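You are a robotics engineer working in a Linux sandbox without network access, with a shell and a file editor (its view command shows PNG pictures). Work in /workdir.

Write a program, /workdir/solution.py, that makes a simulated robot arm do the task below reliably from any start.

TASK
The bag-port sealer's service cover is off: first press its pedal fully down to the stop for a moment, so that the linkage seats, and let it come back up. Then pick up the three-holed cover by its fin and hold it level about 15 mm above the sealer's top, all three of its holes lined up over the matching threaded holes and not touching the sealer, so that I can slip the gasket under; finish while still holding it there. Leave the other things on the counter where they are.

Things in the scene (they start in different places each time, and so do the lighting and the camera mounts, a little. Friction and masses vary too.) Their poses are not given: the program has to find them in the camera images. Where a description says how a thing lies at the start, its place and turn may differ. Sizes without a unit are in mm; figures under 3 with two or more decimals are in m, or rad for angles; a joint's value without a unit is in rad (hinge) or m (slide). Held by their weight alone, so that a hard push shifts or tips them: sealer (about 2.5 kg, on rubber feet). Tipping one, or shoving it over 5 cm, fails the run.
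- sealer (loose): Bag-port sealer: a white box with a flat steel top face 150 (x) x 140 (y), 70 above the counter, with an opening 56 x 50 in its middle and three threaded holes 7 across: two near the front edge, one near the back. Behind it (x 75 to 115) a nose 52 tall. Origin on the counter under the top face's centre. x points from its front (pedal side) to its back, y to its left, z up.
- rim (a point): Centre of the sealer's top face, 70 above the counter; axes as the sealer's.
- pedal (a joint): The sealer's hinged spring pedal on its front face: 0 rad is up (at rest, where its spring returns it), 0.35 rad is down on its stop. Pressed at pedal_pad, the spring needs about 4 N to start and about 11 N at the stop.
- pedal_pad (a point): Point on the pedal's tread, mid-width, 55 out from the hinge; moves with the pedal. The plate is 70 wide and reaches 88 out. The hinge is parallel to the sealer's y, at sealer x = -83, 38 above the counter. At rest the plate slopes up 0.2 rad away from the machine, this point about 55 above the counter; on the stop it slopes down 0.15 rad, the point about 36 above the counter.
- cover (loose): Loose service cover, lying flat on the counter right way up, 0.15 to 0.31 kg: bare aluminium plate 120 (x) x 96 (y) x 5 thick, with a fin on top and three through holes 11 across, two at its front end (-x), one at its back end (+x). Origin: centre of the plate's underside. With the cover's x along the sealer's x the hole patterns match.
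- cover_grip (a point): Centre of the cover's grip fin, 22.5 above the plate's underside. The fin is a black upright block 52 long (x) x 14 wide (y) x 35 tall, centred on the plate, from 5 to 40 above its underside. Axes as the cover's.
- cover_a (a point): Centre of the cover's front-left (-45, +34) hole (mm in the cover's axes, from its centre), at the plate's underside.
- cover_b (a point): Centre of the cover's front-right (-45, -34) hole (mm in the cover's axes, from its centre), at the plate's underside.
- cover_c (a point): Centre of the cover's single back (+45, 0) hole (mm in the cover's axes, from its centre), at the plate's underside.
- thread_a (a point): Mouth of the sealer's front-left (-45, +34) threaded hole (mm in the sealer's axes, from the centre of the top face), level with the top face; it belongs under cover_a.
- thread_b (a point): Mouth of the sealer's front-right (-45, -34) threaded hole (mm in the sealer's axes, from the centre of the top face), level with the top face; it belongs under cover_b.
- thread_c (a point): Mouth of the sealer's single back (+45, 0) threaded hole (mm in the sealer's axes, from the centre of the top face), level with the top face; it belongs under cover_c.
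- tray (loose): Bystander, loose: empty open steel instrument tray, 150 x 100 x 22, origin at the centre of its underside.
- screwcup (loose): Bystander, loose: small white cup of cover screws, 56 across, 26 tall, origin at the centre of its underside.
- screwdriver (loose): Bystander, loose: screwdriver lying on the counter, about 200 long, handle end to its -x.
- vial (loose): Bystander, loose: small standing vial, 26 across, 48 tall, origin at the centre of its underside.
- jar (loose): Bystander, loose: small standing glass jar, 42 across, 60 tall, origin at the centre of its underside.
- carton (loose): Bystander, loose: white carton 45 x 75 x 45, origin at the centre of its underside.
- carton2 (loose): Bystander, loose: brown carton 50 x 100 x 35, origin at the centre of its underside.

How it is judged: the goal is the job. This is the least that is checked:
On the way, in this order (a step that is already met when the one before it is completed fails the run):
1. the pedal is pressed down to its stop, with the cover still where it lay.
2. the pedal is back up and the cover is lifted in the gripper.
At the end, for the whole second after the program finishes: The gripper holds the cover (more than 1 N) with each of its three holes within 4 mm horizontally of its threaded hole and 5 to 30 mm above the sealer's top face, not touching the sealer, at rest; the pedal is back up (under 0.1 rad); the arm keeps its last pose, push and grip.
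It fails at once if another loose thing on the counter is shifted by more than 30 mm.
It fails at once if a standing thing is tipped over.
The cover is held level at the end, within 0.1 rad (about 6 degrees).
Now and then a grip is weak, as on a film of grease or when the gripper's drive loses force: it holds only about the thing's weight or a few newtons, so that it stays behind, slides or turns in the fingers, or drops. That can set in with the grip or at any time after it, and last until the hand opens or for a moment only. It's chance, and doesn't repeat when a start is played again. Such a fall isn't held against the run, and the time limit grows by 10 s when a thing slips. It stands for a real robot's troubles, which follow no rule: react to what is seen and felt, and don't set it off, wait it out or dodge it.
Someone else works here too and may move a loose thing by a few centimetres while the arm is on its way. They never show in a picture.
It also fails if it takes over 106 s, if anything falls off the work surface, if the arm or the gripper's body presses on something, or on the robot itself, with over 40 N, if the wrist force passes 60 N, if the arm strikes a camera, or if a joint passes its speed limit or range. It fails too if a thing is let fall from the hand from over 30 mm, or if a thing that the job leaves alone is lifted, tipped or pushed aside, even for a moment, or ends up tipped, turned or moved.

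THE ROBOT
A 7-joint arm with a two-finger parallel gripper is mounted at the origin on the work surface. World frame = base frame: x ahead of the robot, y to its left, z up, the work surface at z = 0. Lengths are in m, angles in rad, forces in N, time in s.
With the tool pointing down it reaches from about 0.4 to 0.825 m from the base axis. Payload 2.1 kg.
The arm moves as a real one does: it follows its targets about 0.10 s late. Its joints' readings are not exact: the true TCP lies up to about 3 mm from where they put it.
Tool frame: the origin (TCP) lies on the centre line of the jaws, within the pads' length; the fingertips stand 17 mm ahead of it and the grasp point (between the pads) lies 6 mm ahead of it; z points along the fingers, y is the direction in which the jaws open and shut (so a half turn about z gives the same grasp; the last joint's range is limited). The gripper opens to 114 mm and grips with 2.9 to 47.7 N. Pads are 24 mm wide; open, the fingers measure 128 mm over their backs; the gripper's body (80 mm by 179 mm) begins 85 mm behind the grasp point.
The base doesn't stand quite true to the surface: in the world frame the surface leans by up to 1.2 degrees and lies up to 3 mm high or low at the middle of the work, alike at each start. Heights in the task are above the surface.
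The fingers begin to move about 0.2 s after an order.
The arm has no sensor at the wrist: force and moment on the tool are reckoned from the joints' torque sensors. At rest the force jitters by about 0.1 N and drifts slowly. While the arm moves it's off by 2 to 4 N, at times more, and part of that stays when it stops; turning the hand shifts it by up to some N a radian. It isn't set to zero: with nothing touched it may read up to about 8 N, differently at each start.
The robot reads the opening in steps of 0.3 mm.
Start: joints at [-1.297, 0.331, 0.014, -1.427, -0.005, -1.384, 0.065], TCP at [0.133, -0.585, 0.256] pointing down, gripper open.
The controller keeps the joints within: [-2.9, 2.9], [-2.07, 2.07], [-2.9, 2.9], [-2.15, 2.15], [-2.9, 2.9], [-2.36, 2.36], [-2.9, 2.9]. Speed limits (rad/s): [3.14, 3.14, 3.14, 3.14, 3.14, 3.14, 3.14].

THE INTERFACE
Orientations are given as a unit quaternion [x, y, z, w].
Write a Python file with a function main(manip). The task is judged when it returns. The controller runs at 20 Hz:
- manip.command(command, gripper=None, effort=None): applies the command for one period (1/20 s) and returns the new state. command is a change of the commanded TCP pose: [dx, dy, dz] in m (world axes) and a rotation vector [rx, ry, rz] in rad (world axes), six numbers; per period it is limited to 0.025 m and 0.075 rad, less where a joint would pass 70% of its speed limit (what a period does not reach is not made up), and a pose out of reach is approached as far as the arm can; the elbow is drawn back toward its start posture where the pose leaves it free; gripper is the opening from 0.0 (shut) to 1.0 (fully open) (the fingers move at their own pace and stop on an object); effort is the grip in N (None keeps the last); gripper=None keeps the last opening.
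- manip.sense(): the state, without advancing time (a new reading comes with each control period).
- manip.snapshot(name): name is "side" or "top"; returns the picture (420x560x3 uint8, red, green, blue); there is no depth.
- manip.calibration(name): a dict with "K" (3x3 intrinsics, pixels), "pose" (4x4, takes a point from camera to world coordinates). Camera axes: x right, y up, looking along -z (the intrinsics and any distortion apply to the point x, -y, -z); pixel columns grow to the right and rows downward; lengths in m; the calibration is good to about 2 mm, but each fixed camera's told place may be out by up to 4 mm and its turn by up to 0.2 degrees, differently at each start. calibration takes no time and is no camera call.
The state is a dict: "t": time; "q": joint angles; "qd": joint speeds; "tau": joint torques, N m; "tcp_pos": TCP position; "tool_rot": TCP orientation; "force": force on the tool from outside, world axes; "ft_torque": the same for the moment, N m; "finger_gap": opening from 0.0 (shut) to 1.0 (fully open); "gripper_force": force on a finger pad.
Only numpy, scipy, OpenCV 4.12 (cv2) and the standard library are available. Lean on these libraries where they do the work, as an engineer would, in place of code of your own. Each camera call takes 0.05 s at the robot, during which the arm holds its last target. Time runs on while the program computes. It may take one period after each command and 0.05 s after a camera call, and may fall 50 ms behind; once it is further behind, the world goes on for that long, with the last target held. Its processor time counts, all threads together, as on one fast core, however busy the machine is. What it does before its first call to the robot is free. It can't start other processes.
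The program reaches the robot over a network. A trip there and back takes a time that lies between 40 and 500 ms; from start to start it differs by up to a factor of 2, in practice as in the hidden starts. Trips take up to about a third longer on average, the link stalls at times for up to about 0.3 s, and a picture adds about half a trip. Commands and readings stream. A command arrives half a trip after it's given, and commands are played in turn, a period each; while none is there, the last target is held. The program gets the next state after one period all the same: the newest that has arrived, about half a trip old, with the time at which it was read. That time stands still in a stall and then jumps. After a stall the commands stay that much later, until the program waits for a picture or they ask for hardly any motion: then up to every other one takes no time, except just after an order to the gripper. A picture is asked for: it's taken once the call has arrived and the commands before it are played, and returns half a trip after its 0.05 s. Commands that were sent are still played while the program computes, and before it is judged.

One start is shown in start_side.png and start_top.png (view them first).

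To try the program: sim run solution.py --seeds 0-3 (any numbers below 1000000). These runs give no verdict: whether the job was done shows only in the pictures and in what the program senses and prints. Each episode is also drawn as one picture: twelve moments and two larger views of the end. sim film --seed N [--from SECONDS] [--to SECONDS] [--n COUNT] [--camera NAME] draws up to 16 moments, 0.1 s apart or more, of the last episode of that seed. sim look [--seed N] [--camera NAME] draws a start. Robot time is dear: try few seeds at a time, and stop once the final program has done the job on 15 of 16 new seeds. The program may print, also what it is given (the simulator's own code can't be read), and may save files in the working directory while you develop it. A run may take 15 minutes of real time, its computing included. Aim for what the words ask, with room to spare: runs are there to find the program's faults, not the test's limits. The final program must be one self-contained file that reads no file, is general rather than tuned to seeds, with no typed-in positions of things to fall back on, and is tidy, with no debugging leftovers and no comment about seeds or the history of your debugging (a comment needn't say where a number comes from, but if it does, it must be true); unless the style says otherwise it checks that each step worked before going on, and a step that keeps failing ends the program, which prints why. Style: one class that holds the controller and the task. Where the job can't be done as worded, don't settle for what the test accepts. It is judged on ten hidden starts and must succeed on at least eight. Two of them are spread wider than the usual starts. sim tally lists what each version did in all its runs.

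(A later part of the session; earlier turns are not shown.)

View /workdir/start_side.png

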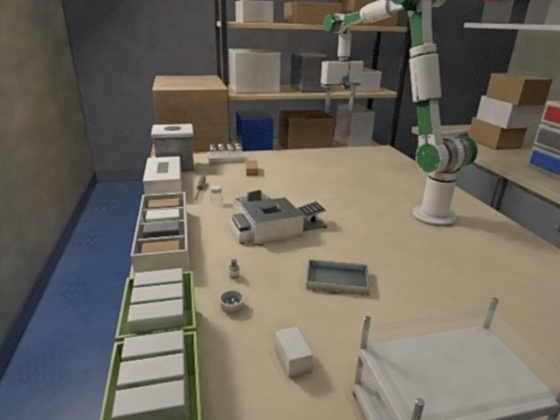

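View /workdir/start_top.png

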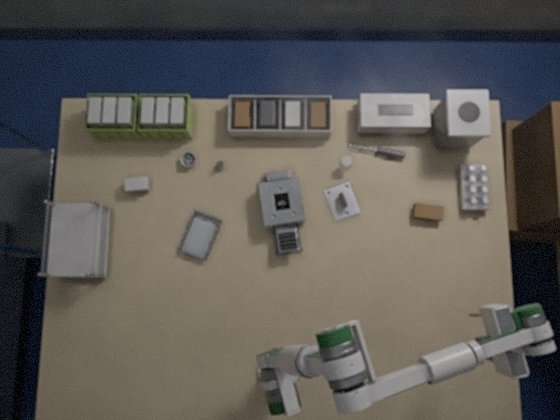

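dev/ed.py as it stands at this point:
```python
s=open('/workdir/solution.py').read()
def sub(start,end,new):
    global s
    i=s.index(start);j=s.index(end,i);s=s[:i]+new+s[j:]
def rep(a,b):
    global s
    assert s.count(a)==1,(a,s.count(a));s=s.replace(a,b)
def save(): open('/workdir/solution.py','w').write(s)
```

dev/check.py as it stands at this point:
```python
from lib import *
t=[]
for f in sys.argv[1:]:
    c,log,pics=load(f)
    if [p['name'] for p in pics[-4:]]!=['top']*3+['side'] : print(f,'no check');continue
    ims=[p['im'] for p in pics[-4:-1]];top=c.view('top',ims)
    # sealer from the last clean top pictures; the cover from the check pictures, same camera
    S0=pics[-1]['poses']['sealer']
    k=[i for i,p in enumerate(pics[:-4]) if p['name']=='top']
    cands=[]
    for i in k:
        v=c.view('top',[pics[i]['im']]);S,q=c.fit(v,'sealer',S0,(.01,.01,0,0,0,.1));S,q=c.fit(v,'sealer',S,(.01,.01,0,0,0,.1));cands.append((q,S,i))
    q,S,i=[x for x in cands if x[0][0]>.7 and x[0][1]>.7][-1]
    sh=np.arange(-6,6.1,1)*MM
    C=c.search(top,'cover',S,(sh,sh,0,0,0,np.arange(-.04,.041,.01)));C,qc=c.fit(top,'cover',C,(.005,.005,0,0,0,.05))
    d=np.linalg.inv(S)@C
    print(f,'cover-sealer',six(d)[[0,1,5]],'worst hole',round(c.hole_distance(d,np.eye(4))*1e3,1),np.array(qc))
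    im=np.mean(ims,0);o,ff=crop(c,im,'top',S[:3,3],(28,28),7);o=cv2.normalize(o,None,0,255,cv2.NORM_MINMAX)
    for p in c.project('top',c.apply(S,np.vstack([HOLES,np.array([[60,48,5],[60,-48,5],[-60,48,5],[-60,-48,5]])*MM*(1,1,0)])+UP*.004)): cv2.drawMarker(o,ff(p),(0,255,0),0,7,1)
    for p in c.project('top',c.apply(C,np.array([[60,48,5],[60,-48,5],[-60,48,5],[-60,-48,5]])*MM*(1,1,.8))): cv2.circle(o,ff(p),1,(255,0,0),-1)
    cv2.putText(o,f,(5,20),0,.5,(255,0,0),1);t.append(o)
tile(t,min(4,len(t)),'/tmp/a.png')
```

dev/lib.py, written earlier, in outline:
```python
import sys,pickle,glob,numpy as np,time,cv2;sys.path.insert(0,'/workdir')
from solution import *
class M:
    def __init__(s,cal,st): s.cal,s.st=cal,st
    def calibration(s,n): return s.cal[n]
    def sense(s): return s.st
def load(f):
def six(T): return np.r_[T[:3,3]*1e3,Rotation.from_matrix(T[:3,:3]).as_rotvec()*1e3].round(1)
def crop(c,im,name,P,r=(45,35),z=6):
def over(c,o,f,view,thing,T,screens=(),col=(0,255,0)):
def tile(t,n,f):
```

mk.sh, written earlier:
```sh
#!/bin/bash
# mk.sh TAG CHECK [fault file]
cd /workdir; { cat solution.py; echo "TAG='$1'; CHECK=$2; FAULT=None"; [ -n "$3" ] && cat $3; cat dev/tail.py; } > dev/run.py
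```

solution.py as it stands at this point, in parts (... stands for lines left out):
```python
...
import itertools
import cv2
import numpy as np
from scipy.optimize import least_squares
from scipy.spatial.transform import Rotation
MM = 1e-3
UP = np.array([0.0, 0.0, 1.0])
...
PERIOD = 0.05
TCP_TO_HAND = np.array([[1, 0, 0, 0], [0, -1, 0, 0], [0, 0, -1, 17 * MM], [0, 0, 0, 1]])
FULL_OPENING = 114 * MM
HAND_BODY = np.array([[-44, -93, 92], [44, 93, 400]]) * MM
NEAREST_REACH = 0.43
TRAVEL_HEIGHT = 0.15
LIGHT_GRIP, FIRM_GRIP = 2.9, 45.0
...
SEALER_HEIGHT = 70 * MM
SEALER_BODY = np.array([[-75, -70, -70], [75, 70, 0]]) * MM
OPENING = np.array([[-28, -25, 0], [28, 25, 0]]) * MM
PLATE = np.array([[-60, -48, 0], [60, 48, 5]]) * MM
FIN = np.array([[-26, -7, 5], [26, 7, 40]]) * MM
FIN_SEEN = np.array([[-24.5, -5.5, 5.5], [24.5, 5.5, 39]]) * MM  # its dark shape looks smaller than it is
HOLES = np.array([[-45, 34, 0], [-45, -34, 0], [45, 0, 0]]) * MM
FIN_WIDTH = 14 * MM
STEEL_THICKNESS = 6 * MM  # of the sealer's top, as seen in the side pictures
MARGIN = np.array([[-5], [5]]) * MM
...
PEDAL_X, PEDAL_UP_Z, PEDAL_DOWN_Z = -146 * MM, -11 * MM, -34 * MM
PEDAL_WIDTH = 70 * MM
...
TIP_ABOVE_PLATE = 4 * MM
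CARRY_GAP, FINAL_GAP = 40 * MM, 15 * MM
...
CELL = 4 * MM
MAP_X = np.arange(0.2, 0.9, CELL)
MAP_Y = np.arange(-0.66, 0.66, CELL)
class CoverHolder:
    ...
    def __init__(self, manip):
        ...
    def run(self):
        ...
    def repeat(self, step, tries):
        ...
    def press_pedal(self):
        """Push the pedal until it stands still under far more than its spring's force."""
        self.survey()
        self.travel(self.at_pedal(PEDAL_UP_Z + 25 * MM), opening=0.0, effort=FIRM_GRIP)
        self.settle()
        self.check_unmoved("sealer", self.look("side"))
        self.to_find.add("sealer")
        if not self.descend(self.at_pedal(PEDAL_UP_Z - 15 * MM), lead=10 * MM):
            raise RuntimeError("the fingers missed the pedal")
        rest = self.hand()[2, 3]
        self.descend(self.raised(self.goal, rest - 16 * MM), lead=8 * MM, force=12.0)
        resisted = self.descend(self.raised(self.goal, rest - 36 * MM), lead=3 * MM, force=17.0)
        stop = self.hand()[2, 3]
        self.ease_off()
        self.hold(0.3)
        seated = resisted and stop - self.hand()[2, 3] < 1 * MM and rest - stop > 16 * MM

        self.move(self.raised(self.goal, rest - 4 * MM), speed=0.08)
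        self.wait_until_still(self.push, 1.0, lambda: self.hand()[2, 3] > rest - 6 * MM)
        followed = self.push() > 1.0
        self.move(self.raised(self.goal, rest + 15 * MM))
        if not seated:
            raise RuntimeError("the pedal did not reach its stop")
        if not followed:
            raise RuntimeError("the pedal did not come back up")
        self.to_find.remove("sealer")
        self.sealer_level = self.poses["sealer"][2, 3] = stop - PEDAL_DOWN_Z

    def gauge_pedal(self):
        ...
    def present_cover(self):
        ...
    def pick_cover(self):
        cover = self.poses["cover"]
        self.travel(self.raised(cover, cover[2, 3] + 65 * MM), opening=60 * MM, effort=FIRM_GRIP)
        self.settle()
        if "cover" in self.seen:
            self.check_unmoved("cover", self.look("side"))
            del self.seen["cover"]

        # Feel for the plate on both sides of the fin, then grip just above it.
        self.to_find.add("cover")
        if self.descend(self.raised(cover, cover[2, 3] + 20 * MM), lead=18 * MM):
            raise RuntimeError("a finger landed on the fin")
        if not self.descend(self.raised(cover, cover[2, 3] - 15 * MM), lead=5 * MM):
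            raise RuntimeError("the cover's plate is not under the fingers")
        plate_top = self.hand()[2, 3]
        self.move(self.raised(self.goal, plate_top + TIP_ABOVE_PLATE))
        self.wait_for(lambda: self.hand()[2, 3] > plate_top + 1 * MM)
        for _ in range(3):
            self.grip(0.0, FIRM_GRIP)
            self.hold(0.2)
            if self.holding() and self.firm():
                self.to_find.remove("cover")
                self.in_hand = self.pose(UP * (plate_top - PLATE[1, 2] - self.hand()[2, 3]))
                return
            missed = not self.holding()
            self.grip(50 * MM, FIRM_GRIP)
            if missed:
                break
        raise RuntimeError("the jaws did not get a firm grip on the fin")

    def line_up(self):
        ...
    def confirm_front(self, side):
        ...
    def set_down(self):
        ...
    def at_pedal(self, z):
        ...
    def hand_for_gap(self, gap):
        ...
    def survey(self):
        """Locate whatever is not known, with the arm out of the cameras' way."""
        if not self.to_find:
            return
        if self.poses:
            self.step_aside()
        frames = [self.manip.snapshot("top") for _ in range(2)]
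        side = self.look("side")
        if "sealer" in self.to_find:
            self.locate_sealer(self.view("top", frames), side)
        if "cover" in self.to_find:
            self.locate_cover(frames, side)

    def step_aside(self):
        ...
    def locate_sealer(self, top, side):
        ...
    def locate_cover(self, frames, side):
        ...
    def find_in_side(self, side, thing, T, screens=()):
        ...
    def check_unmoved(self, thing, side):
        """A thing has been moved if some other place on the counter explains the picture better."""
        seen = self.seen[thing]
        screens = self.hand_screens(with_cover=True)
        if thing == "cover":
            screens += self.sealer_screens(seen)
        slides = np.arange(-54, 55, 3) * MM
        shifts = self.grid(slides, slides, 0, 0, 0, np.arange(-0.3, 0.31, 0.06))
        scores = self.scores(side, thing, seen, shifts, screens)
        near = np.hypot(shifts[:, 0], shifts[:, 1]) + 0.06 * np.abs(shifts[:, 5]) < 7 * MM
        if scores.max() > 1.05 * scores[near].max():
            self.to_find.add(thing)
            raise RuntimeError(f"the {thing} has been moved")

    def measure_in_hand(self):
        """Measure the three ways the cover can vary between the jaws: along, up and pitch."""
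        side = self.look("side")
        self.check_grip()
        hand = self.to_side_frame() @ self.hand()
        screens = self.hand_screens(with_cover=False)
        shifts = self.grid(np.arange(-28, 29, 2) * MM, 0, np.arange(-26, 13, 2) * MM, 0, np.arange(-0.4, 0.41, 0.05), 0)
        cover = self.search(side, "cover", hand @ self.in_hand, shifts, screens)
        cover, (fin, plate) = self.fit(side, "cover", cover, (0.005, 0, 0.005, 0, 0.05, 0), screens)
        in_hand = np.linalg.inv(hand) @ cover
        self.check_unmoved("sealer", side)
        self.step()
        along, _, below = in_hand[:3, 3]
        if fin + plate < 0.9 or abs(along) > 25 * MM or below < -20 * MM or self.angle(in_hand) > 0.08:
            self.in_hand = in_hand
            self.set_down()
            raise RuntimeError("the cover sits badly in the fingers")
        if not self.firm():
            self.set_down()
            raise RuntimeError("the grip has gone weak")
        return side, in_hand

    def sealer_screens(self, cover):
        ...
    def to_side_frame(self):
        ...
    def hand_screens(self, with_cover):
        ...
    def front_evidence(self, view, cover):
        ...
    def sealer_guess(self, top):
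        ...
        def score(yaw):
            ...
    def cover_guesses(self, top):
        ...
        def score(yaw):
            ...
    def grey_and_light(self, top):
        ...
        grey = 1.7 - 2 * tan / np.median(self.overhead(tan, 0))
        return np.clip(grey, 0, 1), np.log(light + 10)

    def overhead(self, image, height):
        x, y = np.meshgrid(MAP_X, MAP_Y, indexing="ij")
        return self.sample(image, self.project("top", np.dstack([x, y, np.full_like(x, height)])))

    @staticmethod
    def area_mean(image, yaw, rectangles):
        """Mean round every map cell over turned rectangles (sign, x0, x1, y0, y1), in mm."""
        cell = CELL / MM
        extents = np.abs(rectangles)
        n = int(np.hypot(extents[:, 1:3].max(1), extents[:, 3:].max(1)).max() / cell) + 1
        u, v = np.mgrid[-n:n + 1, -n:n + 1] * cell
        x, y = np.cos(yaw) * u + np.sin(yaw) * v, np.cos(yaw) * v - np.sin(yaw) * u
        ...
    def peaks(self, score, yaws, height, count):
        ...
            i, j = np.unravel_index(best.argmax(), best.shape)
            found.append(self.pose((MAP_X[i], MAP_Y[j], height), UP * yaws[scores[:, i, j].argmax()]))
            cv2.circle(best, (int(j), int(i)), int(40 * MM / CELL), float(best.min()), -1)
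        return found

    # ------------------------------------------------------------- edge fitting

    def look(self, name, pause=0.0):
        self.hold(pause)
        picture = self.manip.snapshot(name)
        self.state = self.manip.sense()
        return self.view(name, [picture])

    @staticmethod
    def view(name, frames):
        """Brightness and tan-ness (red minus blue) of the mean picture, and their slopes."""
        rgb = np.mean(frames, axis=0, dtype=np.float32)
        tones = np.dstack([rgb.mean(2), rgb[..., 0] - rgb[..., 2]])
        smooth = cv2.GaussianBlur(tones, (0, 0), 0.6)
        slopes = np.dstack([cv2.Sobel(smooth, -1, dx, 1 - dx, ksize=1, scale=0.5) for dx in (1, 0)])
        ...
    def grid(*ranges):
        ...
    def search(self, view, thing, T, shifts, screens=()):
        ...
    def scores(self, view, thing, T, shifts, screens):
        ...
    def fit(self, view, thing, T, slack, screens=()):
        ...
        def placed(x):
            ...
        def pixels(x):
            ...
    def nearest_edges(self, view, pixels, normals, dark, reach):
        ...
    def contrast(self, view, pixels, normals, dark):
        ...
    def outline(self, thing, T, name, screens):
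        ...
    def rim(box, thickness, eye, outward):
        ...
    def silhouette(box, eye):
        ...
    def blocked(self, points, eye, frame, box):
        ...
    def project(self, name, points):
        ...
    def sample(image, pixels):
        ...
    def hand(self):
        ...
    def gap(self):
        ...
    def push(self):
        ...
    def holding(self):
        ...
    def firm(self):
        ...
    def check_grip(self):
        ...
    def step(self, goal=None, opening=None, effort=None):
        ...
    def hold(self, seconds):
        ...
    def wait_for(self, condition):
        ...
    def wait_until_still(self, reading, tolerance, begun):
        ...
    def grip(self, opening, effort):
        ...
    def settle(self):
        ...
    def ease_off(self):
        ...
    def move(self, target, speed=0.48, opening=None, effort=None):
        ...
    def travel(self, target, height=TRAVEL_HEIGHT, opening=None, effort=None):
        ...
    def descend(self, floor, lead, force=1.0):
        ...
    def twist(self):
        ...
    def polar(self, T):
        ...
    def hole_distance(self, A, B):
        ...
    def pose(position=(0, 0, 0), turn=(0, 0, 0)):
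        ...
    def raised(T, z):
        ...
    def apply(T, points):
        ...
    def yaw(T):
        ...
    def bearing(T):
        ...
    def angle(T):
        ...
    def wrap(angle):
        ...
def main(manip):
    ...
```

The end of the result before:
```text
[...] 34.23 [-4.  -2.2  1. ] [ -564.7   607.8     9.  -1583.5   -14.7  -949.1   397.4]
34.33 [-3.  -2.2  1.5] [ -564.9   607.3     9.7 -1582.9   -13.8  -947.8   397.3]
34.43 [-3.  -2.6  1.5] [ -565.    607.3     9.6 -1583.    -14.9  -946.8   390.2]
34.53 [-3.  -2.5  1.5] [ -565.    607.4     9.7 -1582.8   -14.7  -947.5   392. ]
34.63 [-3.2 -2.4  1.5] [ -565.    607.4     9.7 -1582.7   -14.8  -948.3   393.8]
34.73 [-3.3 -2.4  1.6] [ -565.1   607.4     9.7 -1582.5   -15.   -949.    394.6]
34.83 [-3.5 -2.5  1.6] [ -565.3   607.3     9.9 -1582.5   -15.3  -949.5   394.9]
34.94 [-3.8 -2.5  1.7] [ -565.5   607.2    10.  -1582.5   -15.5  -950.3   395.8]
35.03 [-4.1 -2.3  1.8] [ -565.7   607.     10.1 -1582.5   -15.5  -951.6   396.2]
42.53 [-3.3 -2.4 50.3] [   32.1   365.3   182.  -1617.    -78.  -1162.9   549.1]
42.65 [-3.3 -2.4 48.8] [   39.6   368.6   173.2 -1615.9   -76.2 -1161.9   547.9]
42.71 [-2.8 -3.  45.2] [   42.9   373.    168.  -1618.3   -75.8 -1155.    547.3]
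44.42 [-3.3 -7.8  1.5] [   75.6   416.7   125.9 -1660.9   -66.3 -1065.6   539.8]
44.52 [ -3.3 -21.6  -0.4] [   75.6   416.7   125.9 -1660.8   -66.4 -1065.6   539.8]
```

```bash
cd /workdir; python3 - <<'E'
import sys;sys.path.insert(0,'/workdir/dev')
from ed import *
rep('''        side = self.look("side")
        self.check_grip()
        hand =''','''        side = self.look_at_rest()
        hand =''')
rep('''        self.check_unmoved("sealer", side)
        self.step()
''','''        self.check_unmoved("sealer", side)
        self.state = self.manip.sense()
        self.check_grip()
''')
rep('1.05 * scores','1.1 * scores')
sub('    def look(self','    @staticmethod\n    def view','''    def look(self):
        picture = self.manip.snapshot("side")
        self.state = self.manip.sense()
        self.check_grip()
        return self.view("side", [picture])

    def look_at_rest(self):
        """The elbow creeps as long as commands come and jolts the hand when they stop."""
        for _ in range(4):
            side = self.look()
            if np.abs(self.state["qd"]).max() < 0.02 and self.hole_distance(self.hand(), self.goal) < 1.2 * MM:
                return side
        raise RuntimeError("the arm does not come to rest on its target")

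''')
import ed
ed.s=ed.s.replace('self.look("side")','self.look()')
save()
E
dev/mk.sh c 1; time sim run dev/run.py --seeds 2-5
```

```text
seed 2: ran (69.45 s, 4.02 s of it while the program computed)
  peaks (forces smoothed over 0.04 s; joint_speed as a share of its limit): {'wrist_N': 23.46, 'joint_speed': 0.32}; upsets: ['cover was moved 19 mm at 30.7 s']
  printed:
      [1.4] front top -3.52
      [15.5] pressed; level 67.0
      [25.6] front top -4.39
      [25.6] gauged [-0.04 -0.14  0.  ] sealer [ 650.8  -63.8   67.     0.     0.  -285.5] side-top [-1.   2.2 -5.5 18.3 10.2  2.2]
      [25.6] pick [ 406.3 -392.4    0.     0.     0.  2647.1] twist -2.87
    34.3 s, present_cover: the cover has been moved
      [38.5] front top -4.63
      [38.5] pick [ 424.5 -398.1    0.     0.     0.  2614.8] twist -2.91
      [49.8] picked [-0.  -0.  -9.4  0.   0.   0. ] z -0.1
      [56.4] in hand [ 10.8   0.   -9.7   0.  -16.6   0. ] q [1.   0.94]
      [56.4] front side 3.14
      [59.1] in hand [10.2  0.  -9.3  0.  -7.5  0. ] q [1.   0.94]
    Done: the cover is held lined up over the sealer.
      finished at 59.1
      CHECK gap to contact 14.5
      CHECK hand drift [  0.6  -0.2 -14.8   0.   -1.2   3.7]
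      file r_26648_c
seed 3: ran (59.76 s, 3.17 s of it while the program computed)
  peaks (forces smoothed over 0.04 s; joint_speed as a share of its limit): {'wrist_N': 23.77, 'joint_speed': 0.33}; upsets: ['cover was moved 25 mm at 3.9 s']
  printed:
      [1.5] front top -3.79
      [15.8] pressed; level 64.7
      [25.7] front top -4.99
      [25.7] gauged [-0.22  4.04  0.  ] sealer [634.7 -82.   64.7   0.    0.   54.5] side-top [-1.8 -2.8  1.7 21.4 -0.4  7.4]
      [25.7] pick [  478.5  -312.      0.     -0.     -0.  -2650.6] twist -2.07
      [40.3] picked [-0.  -0.  -9.5  0.   0.   0. ] z 1.6
      [46.7] in hand [  1.3   0.  -11.5  -0.    7.4  -0. ] q [1.   0.87]
      [46.7] front side 2.18
      [49.4] in hand [  0.4   0.  -10.9  -0.    6.1  -0. ] q [1.  0.9]
    Done: the cover is held lined up over the sealer.
      finished at 49.4
      CHECK gap to contact 14.0
      CHECK hand drift [  0.3  -0.2 -14.2  -0.5  -2.1   0.3]
      file r_27974_c
seed 4: ran (67.25 s, 3.15 s of it while the program computed)
  peaks (forces smoothed over 0.04 s; joint_speed as a share of its limit): {'wrist_N': 23.41, 'joint_speed': 0.43}
  printed:
      [2.0] front top -6.29
      [18.1] pressed; level 65.3
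      [28.9] front top -6.31
      [28.9] gauged [1.23 4.02 0.  ] sealer [ 609.1  -76.4   65.3    0.     0.  -296.4] side-top [ 5.6 -0.9 -4.1 20.  -2.8 22.7]
      [28.9] pick [ 491.5 -332.6    0.     0.     0.  2490.1] twist 3.09
      [45.5] picked [-0.  -0.  -9.3  0.   0.   0. ] z 0.7
      [53.0] in hand [-15.1  -0.  -10.5  -0.   -3.5  -0. ] q [1.  0.9]
      [53.0] front side 3.46
      [55.4] in hand [-16.1  -0.  -10.9   0.    0.7  -0. ] q [1.   0.97]
    Done: the cover is held lined up over the sealer.
      finished at 55.4
      CHECK gap to contact 13.6
      CHECK hand drift [ -0.1  -0.3 -14.3  -0.2   0.8   6.3]
      file r_25745_c
seed 5: ran (51.35 s, 3.53 s of it while the program computed)
  peaks (forces smoothed over 0.04 s; joint_speed as a share of its limit): {'wrist_N': 23.6, 'joint_speed': 0.3}
  printed:
      [1.2] front top 7.79
      [14.5] pressed; level 66.2
      [23.7] front top 7.45
      [23.7] gauged [0.18 1.18 0.  ] sealer [ 636.   -26.4   66.2    0.     0.  -154.9] side-top [ 2.6 -1.4 -2.3 13.5  2.9  4.6]
      [23.7] pick [ 401.8  371.2    0.     0.     0.  -352.9] twist -1.1
      [34.9] picked [-0.  -0.  -9.7  0.   0.   0. ] z 16.0
      [39.8] in hand [ -2.5  -0.  -10.8   0.   18.3   0. ] q [1.   0.91]
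      [39.8] front side 1.53
      [41.8] in hand [ -2.5  -0.  -10.7  -0.   18.4   0. ] q [1.   0.97]
    Done: the cover is held lined up over the sealer.
      finished at 41.8
      CHECK gap to contact 14.0
      CHECK hand drift [  1.   -0.1 -14.    0.3  -3.4   3. ]
      file r_26568_c
seed 2 drawn, picture: /workdir/pics/film_32_2.png
seed 3 drawn, picture: /workdir/pics/film_32_3.png
seed 4 drawn, picture: /workdir/pics/film_32_4.png
seed 5 drawn, picture: /workdir/pics/film_32_5.png
4 run

real	1m34.731s
user	0m0.044s
sys	0m0.004s
```

```bash
cd /workdir; python3 dev/check.py r_26648_c r_27974_c r_25745_c r_26568_c r_25679_b r_27176_a
```

View /tmp/a.png

```text
Traceback (most recent call last):
  File "/workdir/dev/check.py", line 15, in <module>
    C=c.search(top,'cover',S,(sh,sh,0,0,0,np.arange(-.04,.041,.01)));C,qc=c.fit(top,'cover',C,(.005,.005,0,0,0,.05))
  File "/workdir/solution.py", line 486, in search
    best = shifts[self.scores(view, thing, T, shifts, screens).argmax()]
                  ~~~~~~~~~~~^^^^^^^^^^^^^^^^^^^^^^^^^^^^^^^^^
  File "/workdir/solution.py", line 492, in scores
    turned = points @ Rotation.from_rotvec(shifts[:, 3:]).as_matrix().transpose(0, 2, 1)
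                                           ~~~~~~^^^^^^^
TypeError: tuple indices must be integers or slices, not tuple
```

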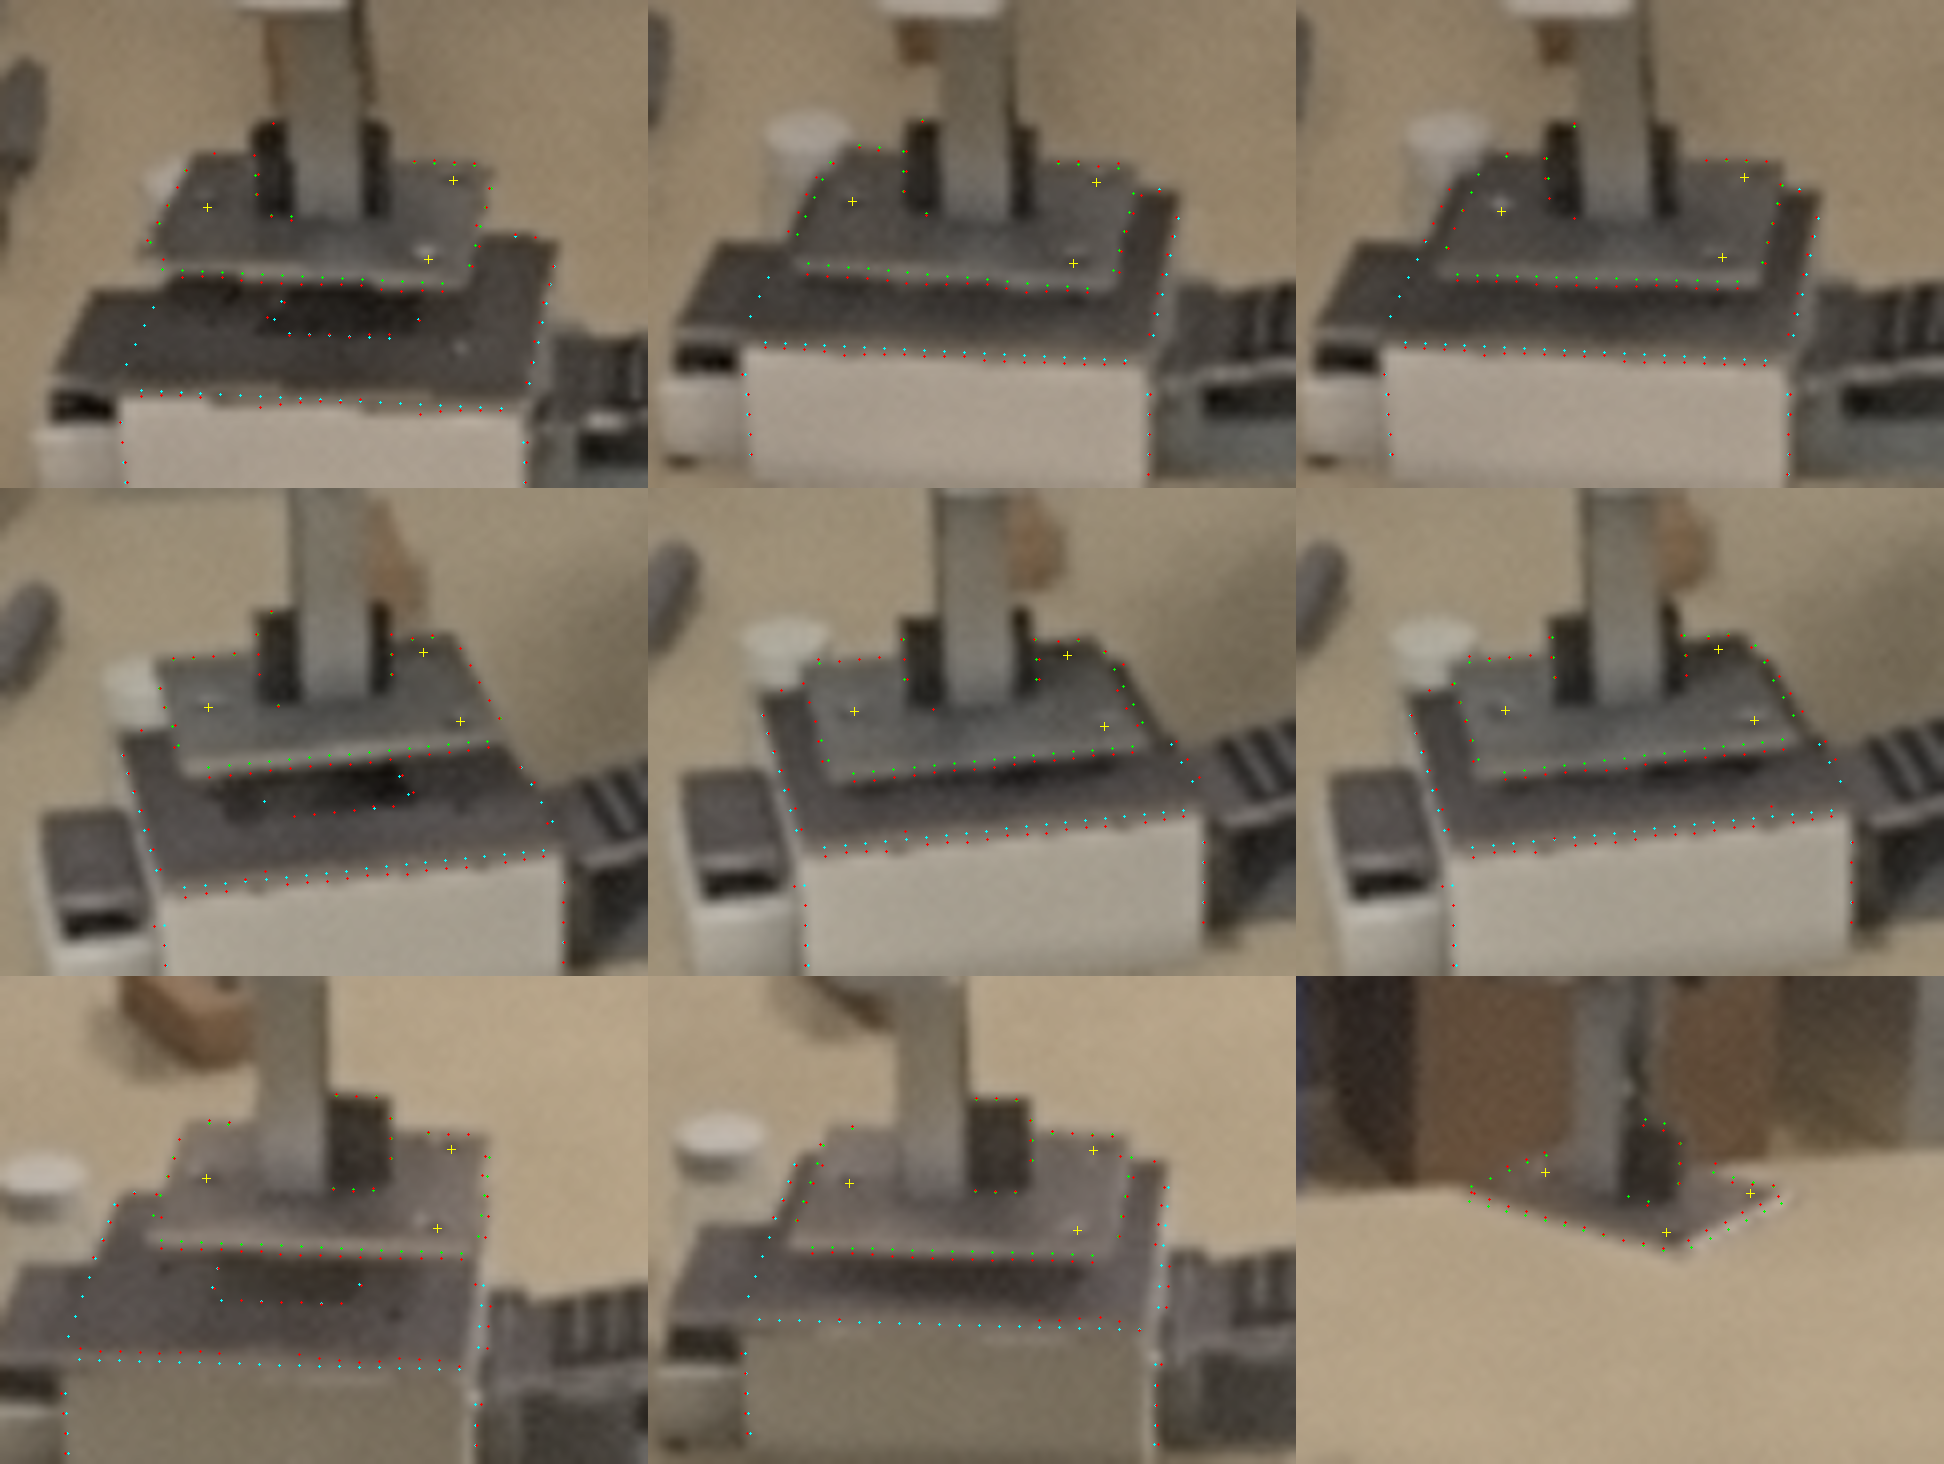

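```bash
cd /workdir; sed -i "s/S,(sh,sh,0,0,0,np.arange(-.04,.041,.01)))/S,c.grid(sh,sh,0,0,0,np.arange(-.04,.041,.01)))/" dev/check.py; python3 dev/check.py r_26648_c r_27974_c r_25745_c r_26568_c r_25679_b r_27176_a
```

View /tmp/a.png

```text
r_26648_c cover-sealer [ -1.8  -0.3 -13.7] worst hole 2.3 [1. 1.]
r_27974_c cover-sealer [  1.3  -2.1 -12.3] worst hole 2.9 [1. 1.]
r_25745_c cover-sealer [ -1.8  -0.6 -15.4] worst hole 2.3 [1. 1.]
r_26568_c cover-sealer [ 0.2 -0.9 -9.2] worst hole 1.3 [1. 1.]
r_25679_b cover-sealer [  0.8  -0.1 -15.1] worst hole 1.5 [1. 1.]
r_27176_a cover-sealer [  0.1   1.1 -10.5] worst hole 1.6 [0.9 1. ]
```

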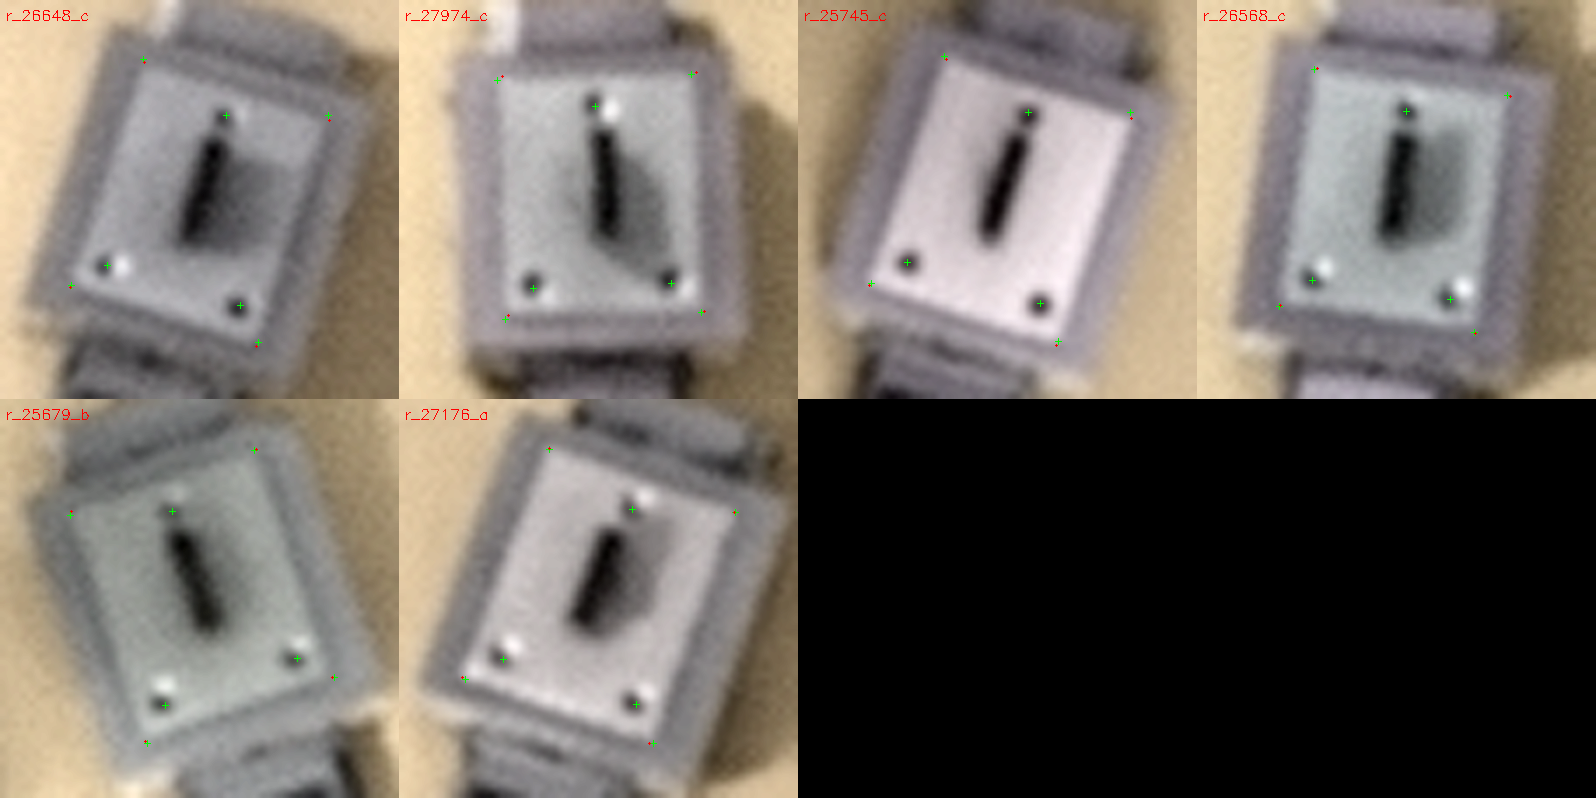

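```bash
cd /workdir; cat > dev/v11.py <<'E'
from lib import *
def edge_offsets(c,v,T,box,dark,z=0):
    out=[]
    for l,_ in c.rim(box,0,np.zeros(3),1):
        P=l[0]+np.linspace(.15,.85,10)[:,None]*(l[1]-l[0])+UP*z;px=c.project(v['name'],c.apply(T,P));d=px[-1]-px[0];n=d[::-1]*(1,-1)/np.linalg.norm(d);n*=np.sign(n@(px[0]-c.project(v['name'],T[:3,3])))
        N=np.tile(n,(10,1));e,w=c.nearest_edges(v,px,N,np.full(10,dark),1.8);o=np.cross(l[1]-l[0],UP);o/=np.linalg.norm(o)
        k=(c.project(v['name'],c.apply(T,P[0]+o*MM))-px[0])@n;out.append(np.median(((e-px)*N).sum(1))/k)
    return np.array(out)  # -y, +x, +y, -x outward mm
def blobs(c,v,T,z,r):
    g=np.arange(-8,8.1,.5)*MM;X,Y=np.meshgrid(g,g);res=[]
    for h in HOLES:
        P=np.dstack([X+h[0],Y+h[1],X*0+z]);I=c.sample(v['tones'][...,0].copy(),c.project(v['name'],c.apply(T,P)));R=np.hypot(X,Y)
        d=np.maximum(np.median(I[R>7*MM])-I,0)*(R<r);d=np.maximum(d-.4*d.max(),0);res.append([(d*X).sum()/d.sum()/MM,(d*Y).sum()/d.sum()/MM])
    return np.array(res)
t=[]
for f in sys.argv[1:]:
    c,log,pics=load(f);top=c.view('top',[p['im'] for p in pics[-4:-1]]);k=[i for i,p in enumerate(pics[:-4]) if p['name']=='top']
    v=c.view('top',[pics[i]['im'] for i in k[2:4]]);S=pics[-1]['poses']['sealer']
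    for _ in range(2): S,q=c.fit(v,'sealer',S,(.01,.01,0,0,0,.1))
    print(f,'yaw',round(c.yaw(S),2));h=lambda e:np.array([e[1]-e[3],e[2]-e[0]])/2
    print('  top: sealer rim',h(edge_offsets(c,v,S,SEALER_BODY,False)),'opening',h(edge_offsets(c,v,S,OPENING,True)),'threads',blobs(c,v,S,0,6*MM).mean(0),'| cover plate',h(edge_offsets(c,top,S,PLATE,False)),edge_offsets(c,top,S,PLATE,False),'holes',blobs(c,top,S,.002,7*MM).mean(0))
    side=c.view('side',[pics[-1]['im']]);Ss=pics[-1]['seen']['sealer'];T=c.pose(Ss[:3,3],UP*c.yaw(S));C,q=c.fit(side,'cover',T,(.005,0,.005,.02,.02,.02));print('  side: cover',six(np.linalg.inv(T)@C))
    o,ff=crop(c,pics[-1]['im'],'side',Ss[:3,3],(38,28),8);over(c,o,ff,side,'cover',C);over(c,o,ff,side,'sealer',Ss,[(C,PLATE+MARGIN),(C,FIN)],(0,255,255));t.append(o)
tile(t,3,'/tmp/a.png')
E
python3 dev/v11.py r_26648_c r_27974_c r_25745_c r_26568_c r_25679_b
```

View /tmp/a.png

```text
r_26648_c yaw -0.28
  top: sealer rim [-1.12 -0.22] opening [0.44 0.21] threads [0.02 0.5 ] | cover plate [-1.45  0.21] [-1.24 -2.86 -0.83  0.04] holes [-1.46  1.45]
  side: cover [ -0.6   0.    1.  -26.   14.4 -10.9]
r_27974_c yaw 0.05
  top: sealer rim [-1.34 -0.11] opening [-0.01  1.07] threads [0.76 1.42] | cover plate [ 1.08 -0.97] [ 0.68 -0.18 -1.25 -2.35] holes [1.98 0.92]
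  side: cover [  0.5   0.    1.1 -20.3  -3.    4.4]
r_25745_c yaw -0.3
  top: sealer rim [-0.66  0.11] opening [ 0.65 -0.11] threads [-0.14 -0.25] | cover plate [-2.09 -0.54] [ 0.68 -2.4  -0.39  1.78] holes [-0.75 -0.5 ]
  side: cover [ -1.1  -0.    1.2 -23.1  11.   -9.6]
r_26568_c yaw -0.16
  top: sealer rim [-0.35 -0.32] opening [0.87 0.43] threads [-0.64  0.85] | cover plate [ 0.2  -0.43] [-0.17 -1.06 -1.03 -1.47] holes [-0.36  0.46]
  side: cover [  0.5   0.    2.1 -26.1   7.   -1.5]
r_25679_b yaw 0.32
  top: sealer rim [-2.07 -0.32] opening [ 0.43 -0.  ] threads [-0.53  0.88] | cover plate [0.64 0.53] [-1.45 -0.62 -0.38 -1.89] holes [-0.33  1.35]
  side: cover [  0.4   0.    3.6 -98.1  39.3   3. ]
```

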